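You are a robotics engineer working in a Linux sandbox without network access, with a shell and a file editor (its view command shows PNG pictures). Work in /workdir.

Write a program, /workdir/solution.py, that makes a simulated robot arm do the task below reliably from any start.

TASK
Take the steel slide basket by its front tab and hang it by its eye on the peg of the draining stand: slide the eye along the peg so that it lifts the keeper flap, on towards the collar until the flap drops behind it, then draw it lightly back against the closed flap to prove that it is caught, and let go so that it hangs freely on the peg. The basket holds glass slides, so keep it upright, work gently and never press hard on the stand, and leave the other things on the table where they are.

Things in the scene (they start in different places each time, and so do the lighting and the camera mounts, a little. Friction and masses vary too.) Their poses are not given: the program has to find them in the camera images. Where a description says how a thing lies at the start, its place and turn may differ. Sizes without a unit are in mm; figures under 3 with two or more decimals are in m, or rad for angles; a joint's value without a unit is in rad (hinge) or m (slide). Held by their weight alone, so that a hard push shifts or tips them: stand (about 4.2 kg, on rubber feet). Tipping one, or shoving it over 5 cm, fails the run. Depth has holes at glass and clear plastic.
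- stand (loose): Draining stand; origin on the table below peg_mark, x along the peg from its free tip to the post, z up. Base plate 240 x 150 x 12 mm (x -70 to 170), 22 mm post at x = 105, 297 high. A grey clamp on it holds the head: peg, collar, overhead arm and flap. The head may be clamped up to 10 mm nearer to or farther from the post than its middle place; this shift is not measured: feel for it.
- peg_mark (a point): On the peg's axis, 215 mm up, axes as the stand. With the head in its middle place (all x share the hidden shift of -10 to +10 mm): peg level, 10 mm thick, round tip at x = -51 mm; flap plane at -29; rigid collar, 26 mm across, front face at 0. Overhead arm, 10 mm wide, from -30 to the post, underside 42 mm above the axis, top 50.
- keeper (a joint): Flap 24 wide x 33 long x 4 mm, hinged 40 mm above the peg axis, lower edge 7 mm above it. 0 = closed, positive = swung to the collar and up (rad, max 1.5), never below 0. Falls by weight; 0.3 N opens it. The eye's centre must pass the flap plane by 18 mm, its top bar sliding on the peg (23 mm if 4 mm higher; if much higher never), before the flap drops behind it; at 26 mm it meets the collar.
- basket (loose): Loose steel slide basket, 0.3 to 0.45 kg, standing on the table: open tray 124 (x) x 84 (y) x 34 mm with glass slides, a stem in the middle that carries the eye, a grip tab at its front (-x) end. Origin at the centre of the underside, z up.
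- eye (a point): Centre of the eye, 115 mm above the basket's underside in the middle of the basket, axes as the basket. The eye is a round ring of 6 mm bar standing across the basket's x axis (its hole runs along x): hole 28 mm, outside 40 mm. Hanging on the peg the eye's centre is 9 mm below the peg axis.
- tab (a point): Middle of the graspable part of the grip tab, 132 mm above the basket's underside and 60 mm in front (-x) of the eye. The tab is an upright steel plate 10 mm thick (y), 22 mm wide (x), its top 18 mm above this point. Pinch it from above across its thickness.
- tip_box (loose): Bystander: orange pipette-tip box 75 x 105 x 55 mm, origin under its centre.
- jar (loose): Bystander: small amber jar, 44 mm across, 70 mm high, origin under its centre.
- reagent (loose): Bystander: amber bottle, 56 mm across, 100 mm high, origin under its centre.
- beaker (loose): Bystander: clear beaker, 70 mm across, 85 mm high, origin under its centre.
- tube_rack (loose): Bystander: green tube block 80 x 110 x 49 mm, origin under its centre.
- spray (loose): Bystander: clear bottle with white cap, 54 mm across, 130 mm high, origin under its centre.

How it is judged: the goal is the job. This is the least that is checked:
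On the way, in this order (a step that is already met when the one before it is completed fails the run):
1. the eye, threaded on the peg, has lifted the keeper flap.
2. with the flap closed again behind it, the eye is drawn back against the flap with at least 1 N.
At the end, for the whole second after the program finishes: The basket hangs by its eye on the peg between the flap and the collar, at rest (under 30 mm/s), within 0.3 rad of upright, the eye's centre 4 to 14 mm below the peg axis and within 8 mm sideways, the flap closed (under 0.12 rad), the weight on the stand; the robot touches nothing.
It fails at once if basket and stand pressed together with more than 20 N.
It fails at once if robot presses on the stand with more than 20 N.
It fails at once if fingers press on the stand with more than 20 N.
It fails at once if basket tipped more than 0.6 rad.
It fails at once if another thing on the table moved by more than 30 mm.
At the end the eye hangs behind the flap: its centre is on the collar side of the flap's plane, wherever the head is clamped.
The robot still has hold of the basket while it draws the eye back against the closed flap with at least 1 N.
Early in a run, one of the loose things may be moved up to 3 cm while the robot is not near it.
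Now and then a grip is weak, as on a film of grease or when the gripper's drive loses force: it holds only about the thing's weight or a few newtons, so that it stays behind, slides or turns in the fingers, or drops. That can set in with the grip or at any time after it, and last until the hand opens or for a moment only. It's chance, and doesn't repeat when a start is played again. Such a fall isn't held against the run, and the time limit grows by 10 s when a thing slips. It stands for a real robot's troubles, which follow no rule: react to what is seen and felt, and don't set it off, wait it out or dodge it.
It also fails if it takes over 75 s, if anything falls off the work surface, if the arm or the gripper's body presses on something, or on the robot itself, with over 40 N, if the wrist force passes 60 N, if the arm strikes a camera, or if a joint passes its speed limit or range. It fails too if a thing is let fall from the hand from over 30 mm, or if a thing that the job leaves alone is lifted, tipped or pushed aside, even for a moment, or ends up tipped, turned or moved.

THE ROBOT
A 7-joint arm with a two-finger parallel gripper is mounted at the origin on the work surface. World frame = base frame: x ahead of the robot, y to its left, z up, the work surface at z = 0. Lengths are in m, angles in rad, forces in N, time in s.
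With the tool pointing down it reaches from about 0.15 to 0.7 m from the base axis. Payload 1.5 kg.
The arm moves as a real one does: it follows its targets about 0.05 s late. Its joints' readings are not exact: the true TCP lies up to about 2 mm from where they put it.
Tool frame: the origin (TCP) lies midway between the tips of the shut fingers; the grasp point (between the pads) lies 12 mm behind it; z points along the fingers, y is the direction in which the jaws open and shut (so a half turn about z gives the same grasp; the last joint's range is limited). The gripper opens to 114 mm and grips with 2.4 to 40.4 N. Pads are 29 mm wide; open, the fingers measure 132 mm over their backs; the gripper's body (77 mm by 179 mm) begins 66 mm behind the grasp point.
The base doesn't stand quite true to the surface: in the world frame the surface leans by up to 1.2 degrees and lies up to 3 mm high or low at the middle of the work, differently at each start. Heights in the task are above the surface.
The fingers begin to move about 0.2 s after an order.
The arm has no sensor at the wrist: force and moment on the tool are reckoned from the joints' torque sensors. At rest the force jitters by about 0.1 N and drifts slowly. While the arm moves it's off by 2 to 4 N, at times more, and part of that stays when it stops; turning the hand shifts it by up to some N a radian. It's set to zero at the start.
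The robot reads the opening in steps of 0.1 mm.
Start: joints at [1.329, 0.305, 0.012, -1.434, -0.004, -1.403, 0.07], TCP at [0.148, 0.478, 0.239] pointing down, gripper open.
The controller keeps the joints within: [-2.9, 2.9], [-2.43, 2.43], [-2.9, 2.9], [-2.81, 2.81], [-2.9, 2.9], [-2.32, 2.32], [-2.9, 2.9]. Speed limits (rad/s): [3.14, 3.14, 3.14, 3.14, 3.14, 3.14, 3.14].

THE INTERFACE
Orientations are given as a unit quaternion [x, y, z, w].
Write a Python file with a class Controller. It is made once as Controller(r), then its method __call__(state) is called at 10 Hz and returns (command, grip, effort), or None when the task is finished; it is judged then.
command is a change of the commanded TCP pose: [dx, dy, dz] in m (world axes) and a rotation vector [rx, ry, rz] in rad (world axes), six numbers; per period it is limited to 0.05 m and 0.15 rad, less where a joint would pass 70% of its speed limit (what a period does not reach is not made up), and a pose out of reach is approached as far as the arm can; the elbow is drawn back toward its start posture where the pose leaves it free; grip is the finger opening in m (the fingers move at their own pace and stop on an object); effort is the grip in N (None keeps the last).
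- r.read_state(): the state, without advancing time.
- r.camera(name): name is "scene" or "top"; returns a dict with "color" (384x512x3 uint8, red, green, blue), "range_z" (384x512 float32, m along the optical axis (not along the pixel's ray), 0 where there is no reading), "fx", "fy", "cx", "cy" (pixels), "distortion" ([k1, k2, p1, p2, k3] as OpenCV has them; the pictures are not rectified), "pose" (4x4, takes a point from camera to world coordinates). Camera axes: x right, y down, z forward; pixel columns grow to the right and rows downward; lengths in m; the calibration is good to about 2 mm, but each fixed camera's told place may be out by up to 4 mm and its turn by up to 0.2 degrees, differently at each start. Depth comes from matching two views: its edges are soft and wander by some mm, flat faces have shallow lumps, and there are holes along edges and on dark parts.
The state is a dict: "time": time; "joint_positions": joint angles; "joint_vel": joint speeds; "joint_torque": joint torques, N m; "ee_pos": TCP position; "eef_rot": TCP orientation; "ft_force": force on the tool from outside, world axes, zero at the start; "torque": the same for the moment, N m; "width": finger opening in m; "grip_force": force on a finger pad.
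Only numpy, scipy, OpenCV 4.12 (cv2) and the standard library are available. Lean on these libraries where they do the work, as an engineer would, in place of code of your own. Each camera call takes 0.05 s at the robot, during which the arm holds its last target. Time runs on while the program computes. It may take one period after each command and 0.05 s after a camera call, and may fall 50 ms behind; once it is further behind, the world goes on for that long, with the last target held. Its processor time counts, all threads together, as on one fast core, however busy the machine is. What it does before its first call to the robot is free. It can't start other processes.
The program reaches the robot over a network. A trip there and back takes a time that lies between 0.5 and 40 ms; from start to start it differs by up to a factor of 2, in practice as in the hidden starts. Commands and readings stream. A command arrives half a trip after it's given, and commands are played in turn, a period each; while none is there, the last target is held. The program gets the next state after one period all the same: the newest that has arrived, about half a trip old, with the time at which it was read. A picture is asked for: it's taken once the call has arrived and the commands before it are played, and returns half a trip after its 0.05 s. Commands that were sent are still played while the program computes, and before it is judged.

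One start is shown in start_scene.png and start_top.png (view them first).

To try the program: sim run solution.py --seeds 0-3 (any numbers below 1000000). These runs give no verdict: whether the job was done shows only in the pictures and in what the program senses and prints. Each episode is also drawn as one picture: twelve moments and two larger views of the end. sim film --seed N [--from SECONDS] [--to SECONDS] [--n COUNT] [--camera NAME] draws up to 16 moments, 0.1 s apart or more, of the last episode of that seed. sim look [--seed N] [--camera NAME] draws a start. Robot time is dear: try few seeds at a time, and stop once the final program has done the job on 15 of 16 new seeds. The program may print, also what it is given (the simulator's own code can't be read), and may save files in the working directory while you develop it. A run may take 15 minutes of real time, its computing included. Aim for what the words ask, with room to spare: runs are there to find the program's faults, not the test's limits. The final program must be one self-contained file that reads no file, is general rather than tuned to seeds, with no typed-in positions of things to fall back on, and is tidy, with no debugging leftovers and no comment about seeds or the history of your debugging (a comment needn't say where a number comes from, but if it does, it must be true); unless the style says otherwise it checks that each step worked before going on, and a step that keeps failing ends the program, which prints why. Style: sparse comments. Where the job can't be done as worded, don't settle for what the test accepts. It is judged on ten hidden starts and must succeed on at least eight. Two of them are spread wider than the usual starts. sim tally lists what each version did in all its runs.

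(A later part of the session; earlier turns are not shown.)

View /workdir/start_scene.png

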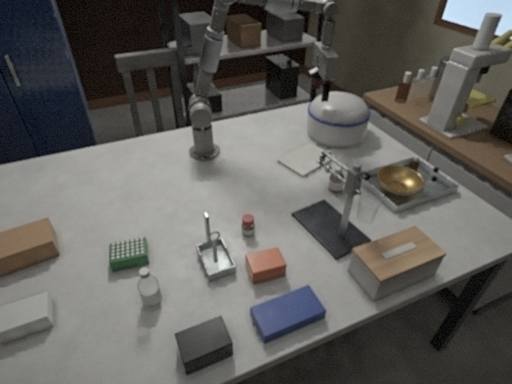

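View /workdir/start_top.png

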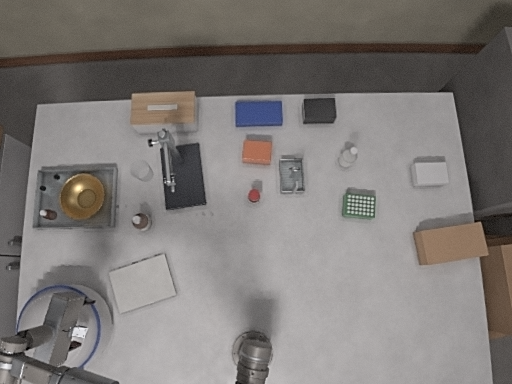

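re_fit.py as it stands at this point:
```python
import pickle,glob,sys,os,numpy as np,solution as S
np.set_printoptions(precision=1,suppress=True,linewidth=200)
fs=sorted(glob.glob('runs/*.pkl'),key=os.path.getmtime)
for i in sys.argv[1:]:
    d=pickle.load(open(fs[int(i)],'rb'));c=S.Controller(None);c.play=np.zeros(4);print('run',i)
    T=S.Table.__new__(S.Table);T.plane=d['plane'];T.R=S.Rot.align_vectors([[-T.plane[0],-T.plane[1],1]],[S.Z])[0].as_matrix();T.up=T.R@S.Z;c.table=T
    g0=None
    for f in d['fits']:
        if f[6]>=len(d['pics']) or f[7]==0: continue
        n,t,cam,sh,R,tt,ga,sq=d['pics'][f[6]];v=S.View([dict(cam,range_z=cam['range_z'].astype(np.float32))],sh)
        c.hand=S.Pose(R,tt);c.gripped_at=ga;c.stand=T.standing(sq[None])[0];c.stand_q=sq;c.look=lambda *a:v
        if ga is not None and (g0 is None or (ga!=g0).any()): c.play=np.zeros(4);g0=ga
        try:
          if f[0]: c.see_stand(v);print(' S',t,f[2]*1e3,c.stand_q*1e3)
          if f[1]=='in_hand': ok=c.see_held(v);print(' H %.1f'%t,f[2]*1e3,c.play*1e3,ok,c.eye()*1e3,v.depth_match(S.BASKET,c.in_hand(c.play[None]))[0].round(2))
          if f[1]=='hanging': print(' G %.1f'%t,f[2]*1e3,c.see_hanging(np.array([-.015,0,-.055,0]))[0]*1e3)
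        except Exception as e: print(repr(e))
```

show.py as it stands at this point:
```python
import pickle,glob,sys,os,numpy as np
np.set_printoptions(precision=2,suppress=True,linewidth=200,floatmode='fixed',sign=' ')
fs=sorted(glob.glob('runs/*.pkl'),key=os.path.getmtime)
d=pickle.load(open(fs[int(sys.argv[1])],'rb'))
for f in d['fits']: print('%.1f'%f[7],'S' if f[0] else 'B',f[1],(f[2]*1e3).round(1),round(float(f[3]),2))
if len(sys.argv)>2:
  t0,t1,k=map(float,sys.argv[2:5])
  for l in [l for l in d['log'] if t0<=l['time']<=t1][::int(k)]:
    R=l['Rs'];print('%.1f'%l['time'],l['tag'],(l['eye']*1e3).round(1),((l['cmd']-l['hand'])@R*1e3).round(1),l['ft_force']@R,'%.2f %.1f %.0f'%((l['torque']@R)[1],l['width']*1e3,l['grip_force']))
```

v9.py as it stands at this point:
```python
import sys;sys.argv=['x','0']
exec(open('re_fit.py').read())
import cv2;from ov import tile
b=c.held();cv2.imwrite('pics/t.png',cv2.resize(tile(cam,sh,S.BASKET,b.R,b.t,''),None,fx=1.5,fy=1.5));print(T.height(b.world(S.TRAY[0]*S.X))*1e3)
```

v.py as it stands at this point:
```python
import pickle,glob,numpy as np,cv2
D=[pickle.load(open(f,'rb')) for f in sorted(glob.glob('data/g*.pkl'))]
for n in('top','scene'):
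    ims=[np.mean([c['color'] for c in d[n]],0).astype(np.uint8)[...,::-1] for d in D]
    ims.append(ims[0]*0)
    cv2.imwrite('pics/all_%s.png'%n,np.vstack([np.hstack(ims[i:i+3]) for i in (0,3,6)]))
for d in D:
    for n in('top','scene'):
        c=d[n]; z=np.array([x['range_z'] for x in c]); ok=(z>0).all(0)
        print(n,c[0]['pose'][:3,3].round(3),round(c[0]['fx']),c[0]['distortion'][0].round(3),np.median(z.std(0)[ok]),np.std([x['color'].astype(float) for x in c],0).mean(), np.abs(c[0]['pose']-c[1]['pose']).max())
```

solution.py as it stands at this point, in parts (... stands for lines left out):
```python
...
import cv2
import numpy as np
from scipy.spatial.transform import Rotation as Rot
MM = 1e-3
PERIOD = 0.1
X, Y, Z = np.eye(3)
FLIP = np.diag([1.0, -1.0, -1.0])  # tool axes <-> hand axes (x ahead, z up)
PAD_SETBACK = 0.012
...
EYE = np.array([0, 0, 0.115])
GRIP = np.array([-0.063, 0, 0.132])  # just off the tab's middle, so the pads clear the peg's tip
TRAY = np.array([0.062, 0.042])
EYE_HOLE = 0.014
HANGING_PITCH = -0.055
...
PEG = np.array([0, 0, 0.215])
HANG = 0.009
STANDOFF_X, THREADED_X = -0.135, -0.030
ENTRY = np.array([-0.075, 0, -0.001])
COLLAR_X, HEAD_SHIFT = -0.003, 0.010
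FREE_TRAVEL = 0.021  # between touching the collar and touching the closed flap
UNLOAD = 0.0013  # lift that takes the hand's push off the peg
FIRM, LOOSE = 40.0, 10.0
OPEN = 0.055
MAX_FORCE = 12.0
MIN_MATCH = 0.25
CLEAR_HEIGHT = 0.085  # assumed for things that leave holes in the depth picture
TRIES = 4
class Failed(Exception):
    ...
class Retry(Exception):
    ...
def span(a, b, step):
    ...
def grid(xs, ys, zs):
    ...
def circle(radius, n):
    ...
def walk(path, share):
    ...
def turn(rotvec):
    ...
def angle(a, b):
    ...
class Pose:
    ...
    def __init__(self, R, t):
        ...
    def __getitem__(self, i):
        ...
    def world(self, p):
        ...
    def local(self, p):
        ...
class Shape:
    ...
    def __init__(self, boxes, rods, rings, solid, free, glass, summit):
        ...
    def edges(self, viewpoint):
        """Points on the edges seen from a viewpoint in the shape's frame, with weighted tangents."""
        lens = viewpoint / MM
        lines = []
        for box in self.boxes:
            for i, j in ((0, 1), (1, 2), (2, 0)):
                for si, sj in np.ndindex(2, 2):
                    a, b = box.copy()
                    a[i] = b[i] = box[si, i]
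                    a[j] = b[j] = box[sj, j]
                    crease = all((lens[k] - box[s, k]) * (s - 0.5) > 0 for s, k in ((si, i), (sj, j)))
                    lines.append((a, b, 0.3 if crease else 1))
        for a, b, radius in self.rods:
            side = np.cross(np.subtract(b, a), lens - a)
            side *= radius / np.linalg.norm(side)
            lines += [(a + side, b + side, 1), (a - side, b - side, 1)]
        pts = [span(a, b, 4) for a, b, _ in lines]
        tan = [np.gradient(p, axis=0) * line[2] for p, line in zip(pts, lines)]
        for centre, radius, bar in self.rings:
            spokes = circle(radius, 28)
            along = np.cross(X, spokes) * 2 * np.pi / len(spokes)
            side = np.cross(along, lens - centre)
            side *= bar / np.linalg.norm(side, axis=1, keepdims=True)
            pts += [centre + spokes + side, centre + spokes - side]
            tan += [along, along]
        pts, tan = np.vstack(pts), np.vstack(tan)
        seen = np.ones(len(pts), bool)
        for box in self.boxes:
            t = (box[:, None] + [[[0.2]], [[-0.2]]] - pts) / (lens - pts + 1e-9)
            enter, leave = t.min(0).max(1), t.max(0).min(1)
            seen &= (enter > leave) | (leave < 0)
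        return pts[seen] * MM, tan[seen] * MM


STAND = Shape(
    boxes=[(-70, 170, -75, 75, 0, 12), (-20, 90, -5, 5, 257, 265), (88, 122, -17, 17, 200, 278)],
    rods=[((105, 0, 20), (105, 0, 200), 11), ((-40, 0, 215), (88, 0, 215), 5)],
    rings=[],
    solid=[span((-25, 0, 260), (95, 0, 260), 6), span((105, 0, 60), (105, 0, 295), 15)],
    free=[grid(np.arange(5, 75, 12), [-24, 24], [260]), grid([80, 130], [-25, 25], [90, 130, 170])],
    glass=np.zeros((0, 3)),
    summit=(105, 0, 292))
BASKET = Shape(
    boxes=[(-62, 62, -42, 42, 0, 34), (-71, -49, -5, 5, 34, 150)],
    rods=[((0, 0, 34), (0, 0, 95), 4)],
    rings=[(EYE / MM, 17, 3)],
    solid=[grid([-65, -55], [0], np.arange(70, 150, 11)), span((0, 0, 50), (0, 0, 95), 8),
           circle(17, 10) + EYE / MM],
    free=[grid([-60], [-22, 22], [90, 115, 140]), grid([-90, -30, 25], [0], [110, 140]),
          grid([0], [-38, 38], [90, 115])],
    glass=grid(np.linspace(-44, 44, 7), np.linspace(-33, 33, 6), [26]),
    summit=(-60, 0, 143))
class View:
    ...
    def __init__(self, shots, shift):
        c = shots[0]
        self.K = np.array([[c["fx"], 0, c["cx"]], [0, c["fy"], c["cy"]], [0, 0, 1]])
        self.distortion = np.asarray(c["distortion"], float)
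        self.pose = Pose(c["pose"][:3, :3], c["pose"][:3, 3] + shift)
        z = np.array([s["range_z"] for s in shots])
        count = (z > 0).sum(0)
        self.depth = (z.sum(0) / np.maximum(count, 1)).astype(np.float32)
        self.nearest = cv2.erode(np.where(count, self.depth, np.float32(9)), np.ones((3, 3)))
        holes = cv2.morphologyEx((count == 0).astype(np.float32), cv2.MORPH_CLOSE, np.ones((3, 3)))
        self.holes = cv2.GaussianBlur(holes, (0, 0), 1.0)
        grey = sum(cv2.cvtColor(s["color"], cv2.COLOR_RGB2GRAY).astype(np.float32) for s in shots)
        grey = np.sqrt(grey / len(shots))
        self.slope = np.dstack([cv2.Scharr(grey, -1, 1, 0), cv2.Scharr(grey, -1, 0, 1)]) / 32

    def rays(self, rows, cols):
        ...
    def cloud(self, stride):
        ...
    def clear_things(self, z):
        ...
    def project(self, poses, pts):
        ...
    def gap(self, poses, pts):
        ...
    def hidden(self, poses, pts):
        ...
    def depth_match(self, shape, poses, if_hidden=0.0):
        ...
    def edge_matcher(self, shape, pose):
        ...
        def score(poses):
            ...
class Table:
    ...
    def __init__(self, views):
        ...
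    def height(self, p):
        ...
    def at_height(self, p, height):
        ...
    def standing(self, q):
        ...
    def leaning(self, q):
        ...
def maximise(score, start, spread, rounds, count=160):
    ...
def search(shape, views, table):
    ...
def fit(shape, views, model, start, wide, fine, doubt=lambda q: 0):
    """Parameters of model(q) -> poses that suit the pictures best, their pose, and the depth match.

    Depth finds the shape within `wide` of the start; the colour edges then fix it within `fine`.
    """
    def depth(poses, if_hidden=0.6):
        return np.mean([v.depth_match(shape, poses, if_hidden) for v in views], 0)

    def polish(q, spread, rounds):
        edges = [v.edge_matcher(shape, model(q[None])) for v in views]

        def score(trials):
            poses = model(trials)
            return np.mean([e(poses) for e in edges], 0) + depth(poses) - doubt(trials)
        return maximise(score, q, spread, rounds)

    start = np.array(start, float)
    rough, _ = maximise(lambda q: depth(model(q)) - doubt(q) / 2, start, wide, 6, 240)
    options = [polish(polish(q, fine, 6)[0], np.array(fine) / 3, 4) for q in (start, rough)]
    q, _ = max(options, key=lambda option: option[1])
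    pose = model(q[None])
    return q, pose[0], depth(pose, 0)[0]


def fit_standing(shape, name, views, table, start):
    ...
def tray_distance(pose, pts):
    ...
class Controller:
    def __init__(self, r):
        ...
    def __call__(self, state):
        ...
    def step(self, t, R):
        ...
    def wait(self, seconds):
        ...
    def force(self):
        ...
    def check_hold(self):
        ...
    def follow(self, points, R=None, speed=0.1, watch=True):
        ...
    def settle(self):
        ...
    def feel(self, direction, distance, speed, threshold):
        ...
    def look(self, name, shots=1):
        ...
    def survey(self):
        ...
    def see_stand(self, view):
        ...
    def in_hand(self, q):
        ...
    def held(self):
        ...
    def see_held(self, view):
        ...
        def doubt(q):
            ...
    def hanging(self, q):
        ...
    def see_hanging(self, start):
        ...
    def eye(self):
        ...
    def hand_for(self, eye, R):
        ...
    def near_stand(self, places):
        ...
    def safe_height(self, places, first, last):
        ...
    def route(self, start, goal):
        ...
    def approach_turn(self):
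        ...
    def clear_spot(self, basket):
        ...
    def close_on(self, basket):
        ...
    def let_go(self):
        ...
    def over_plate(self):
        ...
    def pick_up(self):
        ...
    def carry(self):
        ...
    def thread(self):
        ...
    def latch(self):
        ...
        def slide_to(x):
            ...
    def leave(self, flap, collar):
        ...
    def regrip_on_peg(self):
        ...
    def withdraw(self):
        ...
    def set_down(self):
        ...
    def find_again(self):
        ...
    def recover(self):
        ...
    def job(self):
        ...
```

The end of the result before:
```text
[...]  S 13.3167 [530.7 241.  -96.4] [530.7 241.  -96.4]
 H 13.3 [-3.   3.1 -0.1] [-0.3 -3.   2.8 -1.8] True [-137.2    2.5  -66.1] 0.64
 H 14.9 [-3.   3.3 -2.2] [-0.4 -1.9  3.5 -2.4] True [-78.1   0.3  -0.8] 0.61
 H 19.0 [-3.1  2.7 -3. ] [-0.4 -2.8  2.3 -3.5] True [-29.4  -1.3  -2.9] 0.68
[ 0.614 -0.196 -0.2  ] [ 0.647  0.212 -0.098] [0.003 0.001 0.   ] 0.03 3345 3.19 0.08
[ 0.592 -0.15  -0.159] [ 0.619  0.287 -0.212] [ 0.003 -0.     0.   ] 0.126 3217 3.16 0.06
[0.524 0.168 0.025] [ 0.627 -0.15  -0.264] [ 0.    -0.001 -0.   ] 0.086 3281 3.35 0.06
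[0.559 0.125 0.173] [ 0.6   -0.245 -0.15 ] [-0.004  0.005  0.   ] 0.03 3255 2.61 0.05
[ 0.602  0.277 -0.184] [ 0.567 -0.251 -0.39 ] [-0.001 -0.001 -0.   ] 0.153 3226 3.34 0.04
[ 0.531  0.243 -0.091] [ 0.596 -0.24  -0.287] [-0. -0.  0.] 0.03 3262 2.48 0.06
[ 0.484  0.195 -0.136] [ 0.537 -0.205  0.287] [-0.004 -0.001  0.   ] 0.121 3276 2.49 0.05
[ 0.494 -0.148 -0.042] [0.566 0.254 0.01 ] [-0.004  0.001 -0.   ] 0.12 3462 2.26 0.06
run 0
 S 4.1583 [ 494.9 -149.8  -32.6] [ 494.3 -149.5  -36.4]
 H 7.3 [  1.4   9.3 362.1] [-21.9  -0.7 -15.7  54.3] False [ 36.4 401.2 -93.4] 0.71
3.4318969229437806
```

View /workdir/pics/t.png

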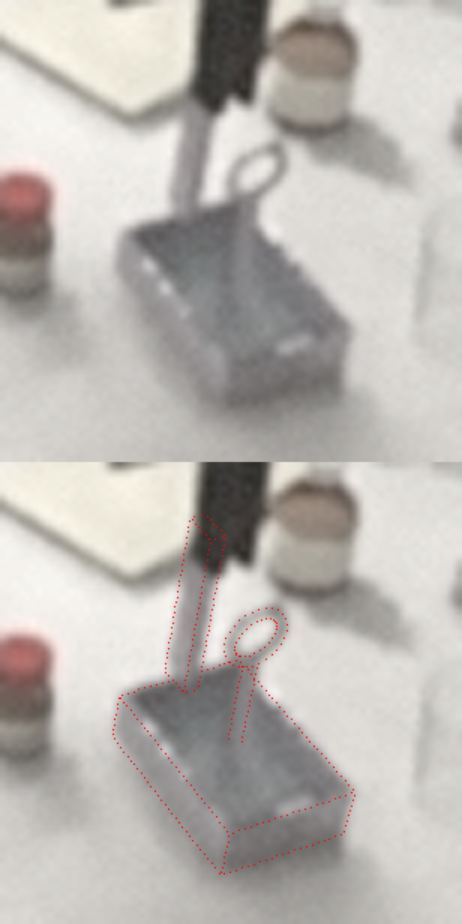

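```bash
cd /workdir; cat > conv.py <<'E'
import pickle,glob,sys,os,numpy as np,time,solution as S
np.set_printoptions(precision=1,suppress=True,linewidth=200)
rng=np.random.default_rng(1)
for fn in sorted(glob.glob('runs/*.pkl')+glob.glob('old/*.pkl'),key=os.path.getmtime):
    d=pickle.load(open(fn,'rb'))
    T=S.Table.__new__(S.Table);T.plane=d['plane'];T.R=S.Rot.align_vectors([[-T.plane[0],-T.plane[1],1]],[S.Z])[0].as_matrix();T.up=T.R@S.Z
    for f in d['fits']:
        if f[7]==0 or f[1]!='standing': continue
        n,t,cam,sh=d['pics'][f[6]][:4];v=S.View([dict(cam,range_z=cam['range_z'].astype(np.float32))],sh)
        t0=time.process_time();Q=np.array([S.fit_standing(S.STAND if f[0] else S.BASKET,'',[v],T,f[2]+rng.uniform(-1,1,3)*[.022,.022,.05])[0] for _ in range(6)])
        print('SB'[not f[0]],round(t,1),np.median(Q,0)*1e3,abs(Q-np.median(Q,0)).max(0)*1e3,round((time.process_time()-t0)/6,2))
E
OMP_NUM_THREADS=1 python3 conv.py
```

```text
S 5.7 [559.  125.6 162.8] [0.3 0.2 1. ] 0.68
B 5.7 [ 590.7 -262.5 -138. ] [1.4 0.7 7.6] 0.34
S 12.5 [558.9 124.9 175.2] [0.2 0.1 3. ] 0.53
S 5.2 [525.1 167.4  12.1] [0.1 0.5 7.8] 0.47
B 5.2 [ 607.  -149.9 -259.7] [ 1.1  0.4 14.4] 0.28
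S 12.5 [525.2 166.2  31.3] [0.2 0.1 3.1] 0.46
S 4.6 [ 578.8 -122.8 -164.6] [0.1 0.1 1.8] 0.31
B 4.6 [ 619.3  286.8 -208.8] [0.  0.1 0.8] 0.33
S 12.6 [ 578.2 -122.2 -171.9] [1.2 0.5 1. ] 0.32
S 4.2 [ 494.4 -149.5  -37. ] [0.3 0.1 2.1] 0.29
B 4.2 [566.  254.   22.9] [0.1 0.2 3.5] 0.28
S 5.7 [ 602.6  275.8 -178.4] [0.1 0.1 1.5] 0.44
B 5.7 [ 558.9 -235.8 -382.6] [0.1 0.  1. ] 0.29
S 14.6 [ 600.8  278.3 -188.8] [0.1 0.1 3.1] 0.37
S 5.8 [ 503.7  200.8 -103.3] [0.5 0.  2.6] 0.28
B 5.8 [ 537.5 -204.8  296.5] [0.1 0.1 2.5] 0.16
S 13.9 [ 507.   203.3 -133.1] [ 6.   0.4 18.7] 0.27
S 5.8 [531.4 242.8 -99.9] [ 1.2  2.5 21.3] 0.31
B 5.8 [ 615.3 -254.9 -276.7] [0.2 0.2 2.6] 0.19
S 13.3 [530.7 241.  -96.7] [0.1 0.3 3. ] 0.36
```

```bash
cd /workdir; cat > v10.py <<'E'
import pickle,glob,os,numpy as np,cv2,solution as S
fs=sorted(glob.glob('runs/*.pkl'),key=os.path.getmtime);fo=sorted(glob.glob('old/*.pkl'),key=os.path.getmtime)
rows=[]
for fn in (fs[2],fo[1]):
  d=pickle.load(open(fn,'rb'));row=[]
  T=S.Table.__new__(S.Table);T.plane=d['plane'];T.R=S.Rot.align_vectors([[-T.plane[0],-T.plane[1],1]],[S.Z])[0].as_matrix();T.up=T.R@S.Z
  for f in d['fits']:
    if f[7]==0 or not f[0]: continue
    n,t,c,sh=d['pics'][f[6]][:4];v=S.View([dict(c,range_z=c['range_z'].astype(np.float32))],sh)
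    q,P=S.fit_standing(S.STAND,'',[v],T,f[2]);P=T.standing(q[None])
    pts,_=S.STAND.edges(P[0].local(v.pose.t));u,w,_=v.project(P,pts);u=u[0];w=w[0];h,k=56,7
    cu,cv=int((u.min()+u.max())/2),int((w.min()+w.max())/2)
    im=cv2.resize(cv2.getRectSubPix(np.ascontiguousarray(c['color'][...,::-1]),(2*h+1,2*h+1),(cu,cv)),None,fx=k,fy=k,interpolation=cv2.INTER_CUBIC)
    im=cv2.convertScaleAbs(im,alpha=1.4)
    for a,b in zip(u,w): cv2.circle(im,(int((a-cu+h+.5)*k),int((b-cv+h+.5)*k)),1,(0,0,255),-1)
    row.append(im);print(q)
  rows.append(np.hstack(row))
cv2.imwrite('pics/t.png',np.vstack(rows))
E
python3 v10.py
```

View /workdir/pics/t.png

```text
[ 0.50432539  0.20084031 -0.10863984]
[ 0.50690847  0.20323887 -0.1341408 ]
[0.52506125 0.16719291 0.01326914]
[0.52512636 0.16623556 0.03034097]
```

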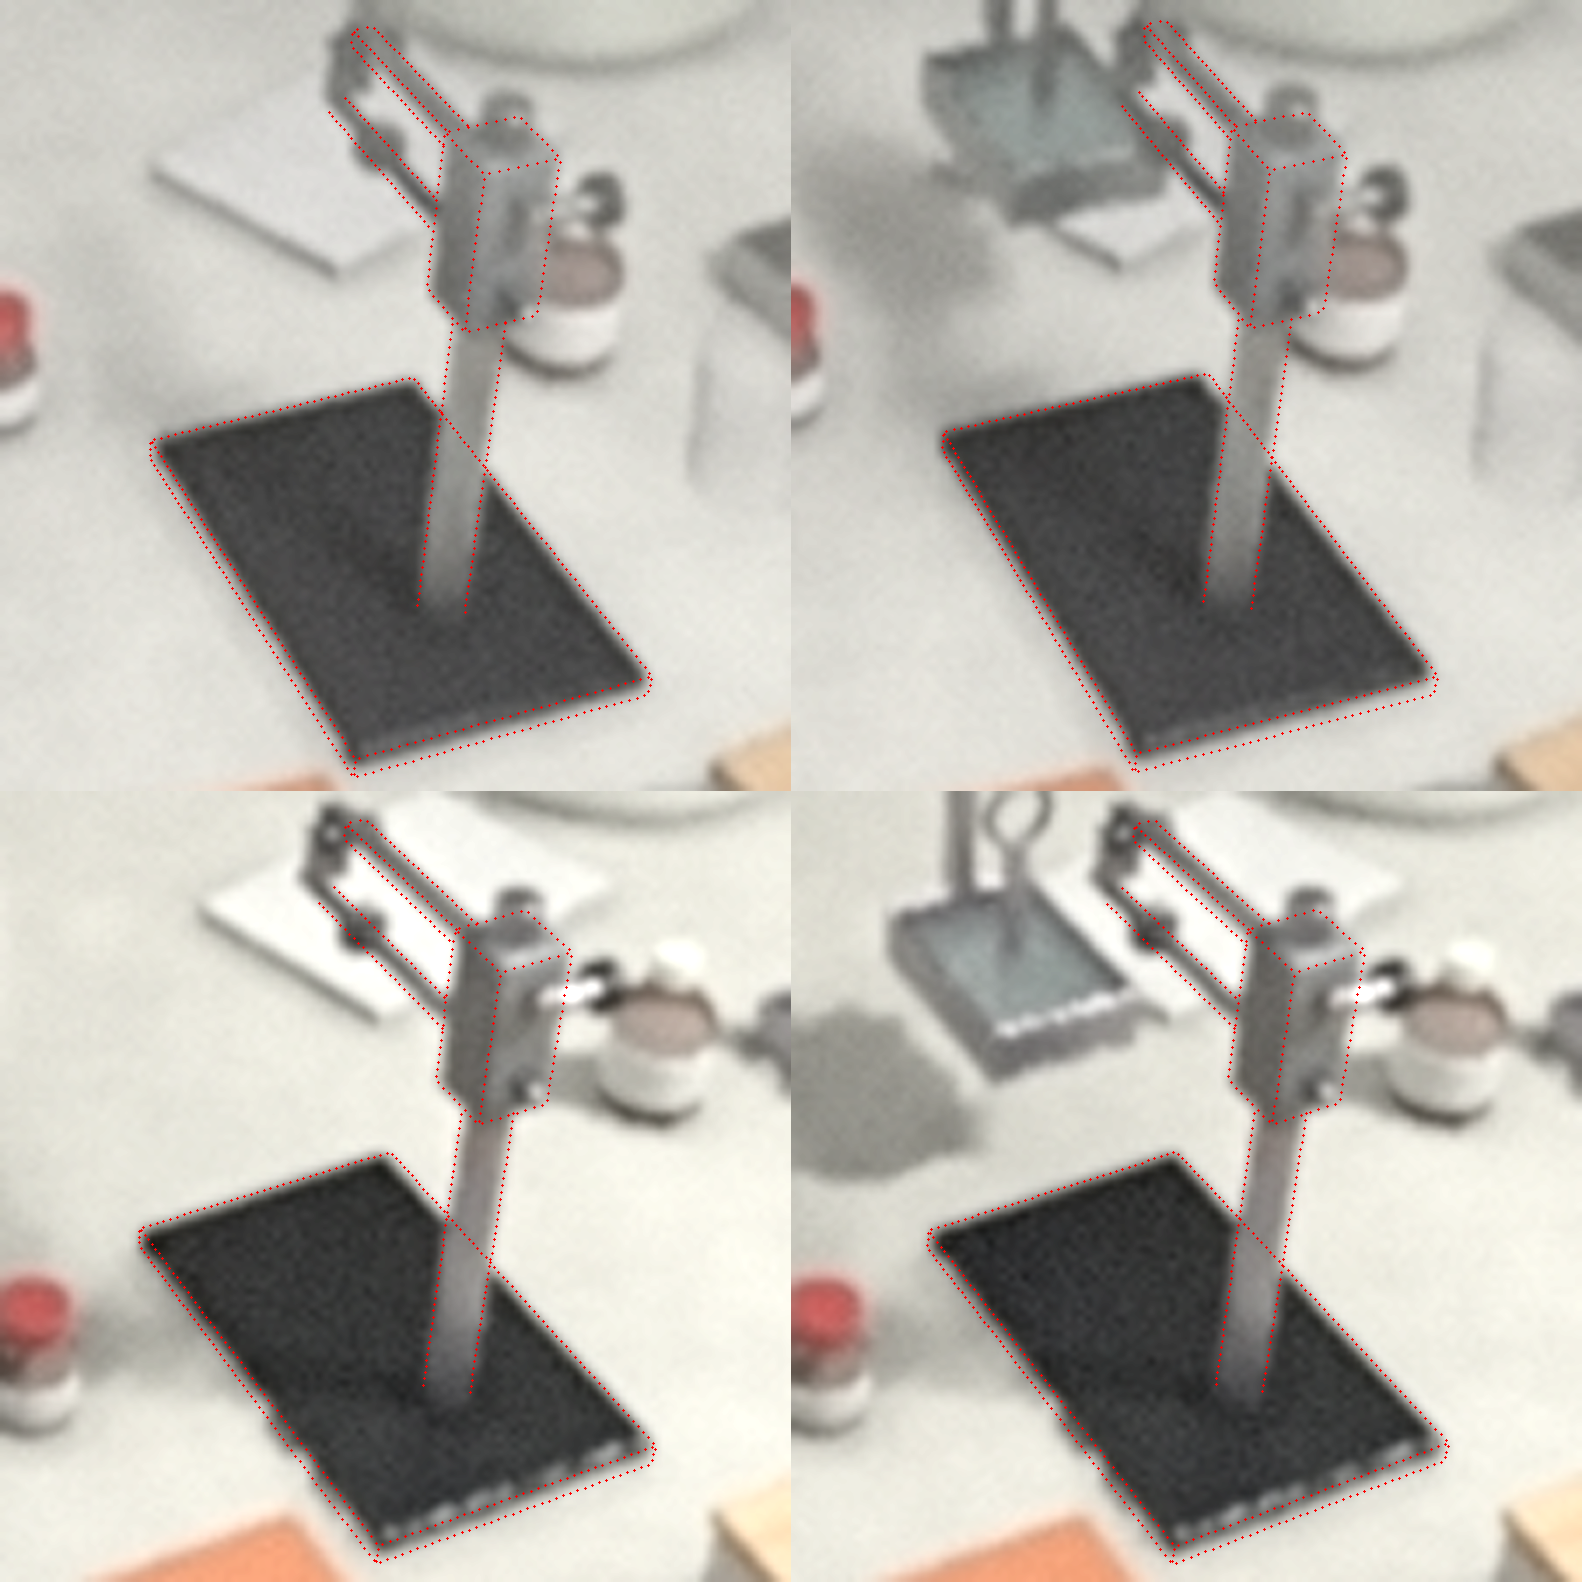

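```bash
cd /workdir; cat > tune.py <<'E'
import pickle,glob,sys,os,numpy as np,cv2,types
from multiprocessing import Pool
src=open('solution.py').read()
def variant(a):
    e,dw,cr=a
    s=src.replace("grey = np.sqrt(grey / len(shots))","grey = (grey / len(shots)/128)**%f"%e).replace("cv2.Scharr(grey, -1, 0, 1)]) / 32","cv2.Scharr(grey, -1, 0, 1)]) / 32/(cv2.GaussianBlur(grey,(0,0),5)[...,None]+.02)*5.5/%f"%e)
    if e==0: s=src
    s=s.replace("0) + depth(poses) - doubt","0) + %f*depth(poses) - doubt"%dw).replace("0.3 if crease","%f if crease"%cr)
    S=types.ModuleType('S');exec(s,S.__dict__);out=[]
    for f in sorted(glob.glob('data/g*.pkl')):
        d=pickle.load(open(f,'rb'));V=[S.View(d[n][:2],0) for n in('top','scene')]+[S.View(d['scene'][3:],0)];T=S.Table(V[:2]);r=[]
        for sh in(S.STAND,S.BASKET):
            q=S.search(sh,V[:2],T);r.append([S.fit_standing(sh,'',[v],T,q)[0] for v in V])
        out.append(r)
    o=np.array(out)*1e3;g=o[:,:,0]-o[:,:,1];rms=lambda x:np.sqrt((x**2).mean(0)).round(1)
    return a,'yaw top-scene S,B',rms(g[:,:,2]),g[:,:,2].mean(0).round(1),'S-B gap xy',rms(g[:,0,:2]-g[:,1,:2]),'repeat',rms(o[:,0,1]-o[:,0,2]),rms(o[:,1,1]-o[:,1,2])
with Pool(4) as p:
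    for r in p.imap(variant,[(0,1,.3),(0,.3,.3),(1,1,.3),(1,.3,.3),(1.6,.3,.3),(2.2,1,.3),(2.2,.3,.3),(2.2,.3,.6)]): print(*r)
E
OMP_NUM_THREADS=1 python3 tune.py
```

```text
(0, 1, 0.3) yaw top-scene S,B [17.5 21.4] [12.6 -6.4] S-B gap xy [2.5 2.2] repeat [ 2.   0.5 10.1] [0.7 0.3 7.3]
(0, 0.3, 0.3) yaw top-scene S,B [ 9.2 20.3] [ 4.4 -3.3] S-B gap xy [1.7 1.6] repeat [1.1 0.4 5. ] [0.3 0.1 4.4]
(1, 1, 0.3) yaw top-scene S,B [15.9 22.3] [ 9.1 -5.9] S-B gap xy [2.9 2.4] repeat [2.  0.7 9.7] [0.8 0.2 6.7]
(1, 0.3, 0.3) yaw top-scene S,B [ 9.4 19.1] [ 5.  -0.8] S-B gap xy [1.6 1.7] repeat [0.9 0.6 3.6] [0.4 0.1 7.3]
(1.6, 0.3, 0.3) yaw top-scene S,B [ 8.4 18.5] [ 3.9 -1.2] S-B gap xy [1.8 1.8] repeat [0.9 0.6 3.8] [0.3 0.2 6.2]
(2.2, 1, 0.3) yaw top-scene S,B [13.9 22.4] [ 8.6 -4.8] S-B gap xy [3.6 2.6] repeat [1.4 0.8 7.9] [0.9 0.2 6.9]
(2.2, 0.3, 0.3) yaw top-scene S,B [ 7.1 19.9] [ 3.4 -0.8] S-B gap xy [1.6 1.7] repeat [1.  0.5 5.5] [0.3 0.2 8.2]
(2.2, 0.3, 0.6) yaw top-scene S,B [12.4 17.4] [ 7.3 -1.5] S-B gap xy [2.9 2. ] repeat [1.  0.3 3.7] [0.5 0.5 8.3]
```

```bash
cd /workdir; python3 - <<'E'
s=open('solution.py').read()
def rep(a,b):
    global s
    assert s.count(a)==1,(s.count(a),a)
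    s=s.replace(a,b)
rep("0) + depth(poses) - doubt","0) + 0.3 * depth(poses) - doubt")
rep("q, _ = max(options, key=lambda option: option[1])","q, _ = max(options, key=lambda option: option[1] + 0.7 * depth(model(option[0][None]))[0])")
open('solution.py','w').write(s)
E
python3 re_fit.py 0 1 2 3; mv runs/* old/
cat > inj.py <<'E'
STOP=False
PLAN={}
def INJECT(s,tag,st,out):
    if not hasattr(s,'case'):
        s.case=min(CASES,key=lambda c:np.hypot(*(s.stand_q[:2]-c[0])))[1:]; print('case',s.case)
    where,delay,effort,dur=s.case
    if s.weak is None and where and tag.startswith(where):
        s.t0.setdefault('a',st['time'])
        if st['time']>=s.t0['a']+delay: s.weak=st['time']; print('weak at',s.weak)
    if s.weak and s.weak>0:
        if out[1]>0.02 or st['time']>s.weak+dur: s.weak=-1
        else: out=(out[0],out[1],effort)
    return out
E
cat > cases.py <<'E'
CASES=[((.601,.277),None,0,0,0),((.494,-.148),'carry',2.5,4,99),((.531,.243),'latch',1.5,2.4,99),((.56,.125),'thread/feel',2.6,3,99)]
E
cat solution.py wrap.py inj.py cases.py > dev.py; sim run dev.py --seeds 4-6;  sim run dev.py --seeds 1; for i in 0 1 2 3; do python3 show.py $i | tail -n +7; echo; done
```

```text
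run 0
 S 4.1583 [ 494.9 -149.8  -32.6] [ 495.  -148.   -47.9]
 H 7.3 [  1.4   9.3 362.1] [-21.3  -1.1 -15.1  53.3] False [ 36.9 400.8 -92.8] 0.71
run 1
 S 5.7167 [ 602.7  275.8 -180.3] [ 601.2  276.8 -181.4]
 H 9.1 [-2.7  1.2 -5.1] [-0.2 -2.3  1.2 -1.7] True [  49.4 -513.7  -73.3] 0.68
 S 14.5917 [ 600.8  278.4 -190.7] [ 600.7  278.4 -190.4]
 H 14.6 [-1.3  3.4 -4.3] [-0.4 -2.9  3.4 -4.1] True [-139.4   -1.6   83.9] 0.64
run 2
 S 5.8083 [ 505.4  200.9 -118.5] [ 502.2  202.6 -114.7]
 H 8.9 [-2.1  0.4  1.1] [-0.1 -1.7  0.2  0.6] True [  80.1 -399.8  -74.5] 0.72
 S 13.8917 [ 507.2  203.7 -138. ] [ 500.9  203.1 -109.9]
 H 13.9 [-0.3 -0.3 -2.6] [-0.1 -0.2  0.  -0.2] True [-135.8    4.9   26.2] 0.63
 H 15.4 [-0.4 -0.6 -3.5] [-0.1 -0.3  0.2 -1.1] True [-77.4  -1.3  -1.1] 0.65
 H 19.4 [-0.5 -1.2 -2.4] [-0.  -0.5 -0.5 -0.6] True [-27.7  -3.   -2. ] 0.67
 G 35.5 [-16.8   1.9 -47.9  15.2] [-16.4  -5.8 -54.8   6.4]
 G 35.7 [-16.3   1.3 -54.2   7.2] [-16.   -2.8 -56.    4.2]
 G 35.8 [-17.8  -1.8 -62.8 -13.9] [-15.7  -8.8 -54.5  -0.5]
 G 36.0 [-14.7  -4.1 -53.1  11.9] [-15.7  -9.2 -55.4  -2.1]
run 3
 S 5.7583 [531.4 242.6 -93.8] [531.1 242.2 -97.2]
 H 9.2 [-3.5  0.9 -1. ] [-0.2 -3.5  1.  -1. ] True [ 130.4 -491.1  -73.3] 0.72
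 S 13.3167 [530.7 241.  -96.4] [530.8 241.2 -91.7]
 H 13.3 [-3.   3.1 -0.1] [-0.3 -3.   2.8 -1.5] True [-137.2    2.5  -66.1] 0.64
 H 14.9 [-3.   3.3 -2.2] [-0.3 -2.8  3.  -1. ] True [-78.   -0.6  -1.4] 0.61
 H 19.0 [-3.1  2.7 -3. ] [-0.3 -2.2  2.4 -3.3] True [-29.3  -0.7  -2.7] 0.66
 G 36.3 [ -3.2   8.7 -47.3  -7.7] [ -2.8  15.  -55.   13.4]
 G 36.5 [ -2.2   9.2 -55.2   3.3] [ -2.    6.5 -52.8   6.5]
 G 36.7 [ -3.    0.9 -58.   -8.4] [ -2.    8.1 -53.7   3.7]
 G 36.8 [ -2.9  12.9 -53.4   0.2] [ -2.8  14.3 -52.   12.6]
 G 37.0 [ -3.1  14.7 -55.1  10.9] [ -2.5  10.3 -49.9  17.5]
seed 4: ran (39.68 s, 0.91 s of it while the program computed)
  peaks (forces smoothed over 0.04 s; joint_speed as a share of its limit): {'wrist_N': 9.79, 'joint_speed': 0.3}
  printed:
    case (None, 0, 0, 0)
    The flap held 4.2 N, 21 mm from the collar.
    Done: the basket hangs on the peg behind the flap.
    stand [ 0.601  0.277 -0.182] basket [ 0.559 -0.236 -0.38 ]
seed 5: ran (52.51 s, 0.92 s of it while the program computed)
  peaks (forces smoothed over 0.04 s; joint_speed as a share of its limit): {'wrist_N': 8.84, 'joint_speed': 0.32}
  printed:
    case ('latch', 1.5, 2.4, 99)
    weak at 22.5417
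    Attempt 1: the flap did not catch the eye.
    The flap held 5.6 N, 21 mm from the collar.
    Done: the basket hangs on the peg behind the flap.
    stand [ 0.532  0.242 -0.09 ] basket [ 0.617 -0.253 -0.274]
seed 6: ran (61.48 s, 1.42 s of it while the program computed)
  peaks (forces smoothed over 0.04 s; joint_speed as a share of its limit): {'wrist_N': 8.72, 'joint_speed': 0.32}
  printed:
    case ('carry', 2.5, 4, 99)
    Attempt 1: the basket slipped on lifting.
    weak at 20.9833
    Attempt 2: the basket slipped on the way.
    The flap held 5.2 N, 21 mm from the collar.
    Done: the basket hangs on the peg behind the flap.
    stand [ 0.495 -0.148 -0.05 ] basket [ 0.301 -0.141 -0.07 ]
seed 4 drawn, picture: /workdir/pics/film_20_4.png
seed 5 drawn, picture: /workdir/pics/film_20_5.png
seed 6 drawn, picture: /workdir/pics/film_20_6.png
3 run
seed 1: ran (39.75 s, 0.92 s of it while the program computed)
  peaks (forces smoothed over 0.04 s; joint_speed as a share of its limit): {'wrist_N': 8.86, 'joint_speed': 0.63}
  printed:
    case ('thread/feel', 2.6, 3, 99)
    weak at 17.8583
    Attempt 1: the basket slipped while being threaded.
    The flap held 6.2 N, 21 mm from the collar.
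    Done: the basket hangs on the peg behind the flap.
    stand [0.56  0.125 0.174] basket [ 0.592 -0.263 -0.141]
seed 1 drawn, picture: /workdir/pics/film_21_1.png
1 run
5.8 S standing [ 600.90  277.40 -184.60] 0.76
5.8 B standing [ 558.80 -235.60 -380.50] 0.71
9.3 B in_hand [-0.20 -2.30  0.80 -3.50] 0.72
14.4 S standing [ 601.50  277.30 -182.00] 0.76
14.4 B in_hand [-0.50 -1.10  3.20 -5.10] 0.66
16.4 B in_hand [-0.60 -2.20  3.10 -5.40] 0.61
20.3 B in_hand [-0.60 -3.60  2.70 -4.30] 0.72
37.5 B hanging [-12.90 -40.10 -46.20 -38.60] 0.74
37.6 B hanging [-15.40 -19.70 -52.50 -50.60] 0.71
37.8 B hanging [-16.90  -3.90 -51.90 -75.80] 0.73
38.0 B hanging [-15.50 -17.10 -53.10 -55.80] 0.69
38.1 B hanging [-16.10 -35.30 -54.60 -59.80] 0.7
38.3 B hanging [-15.00 -20.00 -52.20 -53.60] 0.7

5.8 S standing [532.10 242.20 -89.80] 0.62
5.8 B standing [ 616.60 -252.90 -274.40] 0.72
9.2 B in_hand [-0.20 -2.30  1.20  1.00] 0.75
13.4 S standing [531.90 241.90 -89.90] 0.64
13.4 B in_hand [-0.30 -2.20  2.70  0.30] 0.61
15.3 B in_hand [-0.30 -1.30  2.80  0.20] 0.64
19.3 B in_hand [-0.40 -1.20  1.70  0.40] 0.64
37.4 B hanging [  2.00  -8.40 -46.90 -18.90] 0.68
50.6 B hanging [ -1.60  -4.90 -50.00  -3.60] 0.71
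50.8 B hanging [ -1.80 -11.00 -48.90   8.10] 0.75
51.0 B hanging [ -2.10  -8.40 -48.10   9.50] 0.7
51.1 B hanging [ -1.80  -4.70 -52.50  -3.90] 0.75

4.3 S standing [ 495.20 -147.80  -47.40] 0.5
4.3 B standing [ 566.00  254.20    1.30] 0.65
7.5 B in_hand [-22.00   0.80  -0.80 246.40] 0.64
7.8 B in_hand [-21.80   0.10  -1.30 244.70] 0.62
7.8 B in_hand [-21.80  -0.20  -1.50 242.80] 0.64
12.3 B standing [ 509.60  248.40    9.60] 0.7
15.3 S standing [ 495.20 -148.10  -48.00] 0.57
15.3 B standing [507.40 249.10 -13.40] 0.64
18.4 B in_hand [-0.20 -2.60  0.30 -2.40] 0.65
22.6 S standing [ 494.40 -147.50  -47.20] 0.54
22.6 B in_hand [ -4.50  -1.70  -7.60 389.50] 0.61
23.0 B in_hand [ -4.60  -0.90  -7.60 389.50] 0.57
23.0 B in_hand [ -4.60  -1.50  -7.50 390.40] 0.48
30.7 B standing [ 298.20 -139.50  -52.60] 0.48
33.3 S standing [ 495.00 -147.70  -48.80] 0.53
33.3 B standing [ 301.40 -140.80  -70.00] 0.54
36.4 B in_hand [-0.20 -3.50  1.20 -0.70] 0.62
37.4 S standing [ 495.10 -147.90  -49.90] 0.56
37.4 B in_hand [-0.20 -3.30  1.80 -2.30] 0.57
39.5 B in_hand [-0.40 -3.00  2.60 -3.10] 0.43
43.4 B in_hand [-0.40 -2.90  2.50 -3.60] 0.41
59.5 B hanging [-19.70  10.00 -56.20  13.00] 0.31
59.6 B hanging [-19.60  13.00 -57.60 -15.50] 0.31
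59.8 B hanging [-20.20   9.20 -54.60 -11.90] 0.32
60.0 B hanging [-21.30   9.50 -60.70  -3.80] 0.35
60.1 B hanging [-20.30  11.40 -56.30   1.30] 0.3

5.9 S standing [ 559.00  124.50  179.30] 0.65
5.9 B standing [ 591.80 -262.70 -141.10] 0.6
9.3 B in_hand [-0.10  3.10 -0.40  2.70] 0.72
12.7 S standing [ 559.80  125.30  173.60] 0.56
12.7 B in_hand [-0.10  3.80 -0.30  2.00] 0.6
14.8 B in_hand [-0.10  3.00 -0.50 -0.90] 0.65
18.8 B in_hand [ -0.20   5.00  -2.30 135.70] 0.73
19.1 B in_hand [ -0.30   4.90  -2.30 136.20] 0.73
20.4 B hanging [-27.90 -34.60 -88.80 -17.90] 0.66
35.6 B hanging [-25.50 -44.90 -50.10  -7.20] 0.64
35.8 B hanging [-26.20 -45.60 -42.50 -35.20] 0.7
35.9 B hanging [-25.20  -3.80 -61.30 -24.00] 0.72
36.1 B hanging [-20.70   5.20 -67.10  32.20] 0.65
36.2 B hanging [-21.00 -30.20 -58.30  21.90] 0.68
36.4 B hanging [-25.90 -49.60 -47.90 -41.00] 0.66
36.6 B hanging [-25.10 -24.80 -52.00 -33.20] 0.73
36.7 B hanging [-21.30   7.80 -59.50  13.60] 0.68
36.9 B hanging [-20.50 -15.60 -58.00  28.80] 0.66
37.0 B hanging [-25.60 -35.90 -59.50 -22.20] 0.68
37.2 B hanging [-25.80 -34.20 -52.70 -33.40] 0.68
37.4 B hanging [-25.10 -11.40 -58.60 -28.40] 0.68
37.5 B hanging [-21.00 -15.20 -58.40  16.10] 0.65
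37.7 B hanging [-24.40 -30.80 -66.80 -15.60] 0.61
37.9 B hanging [-25.60 -30.80 -53.20 -29.30] 0.68
38.1 B hanging [-24.70 -17.70 -58.80 -31.70] 0.67
38.2 B hanging [-21.20 -12.50 -51.70  16.50] 0.68
38.4 B hanging [-24.40 -21.30 -66.70  -9.50] 0.7
```

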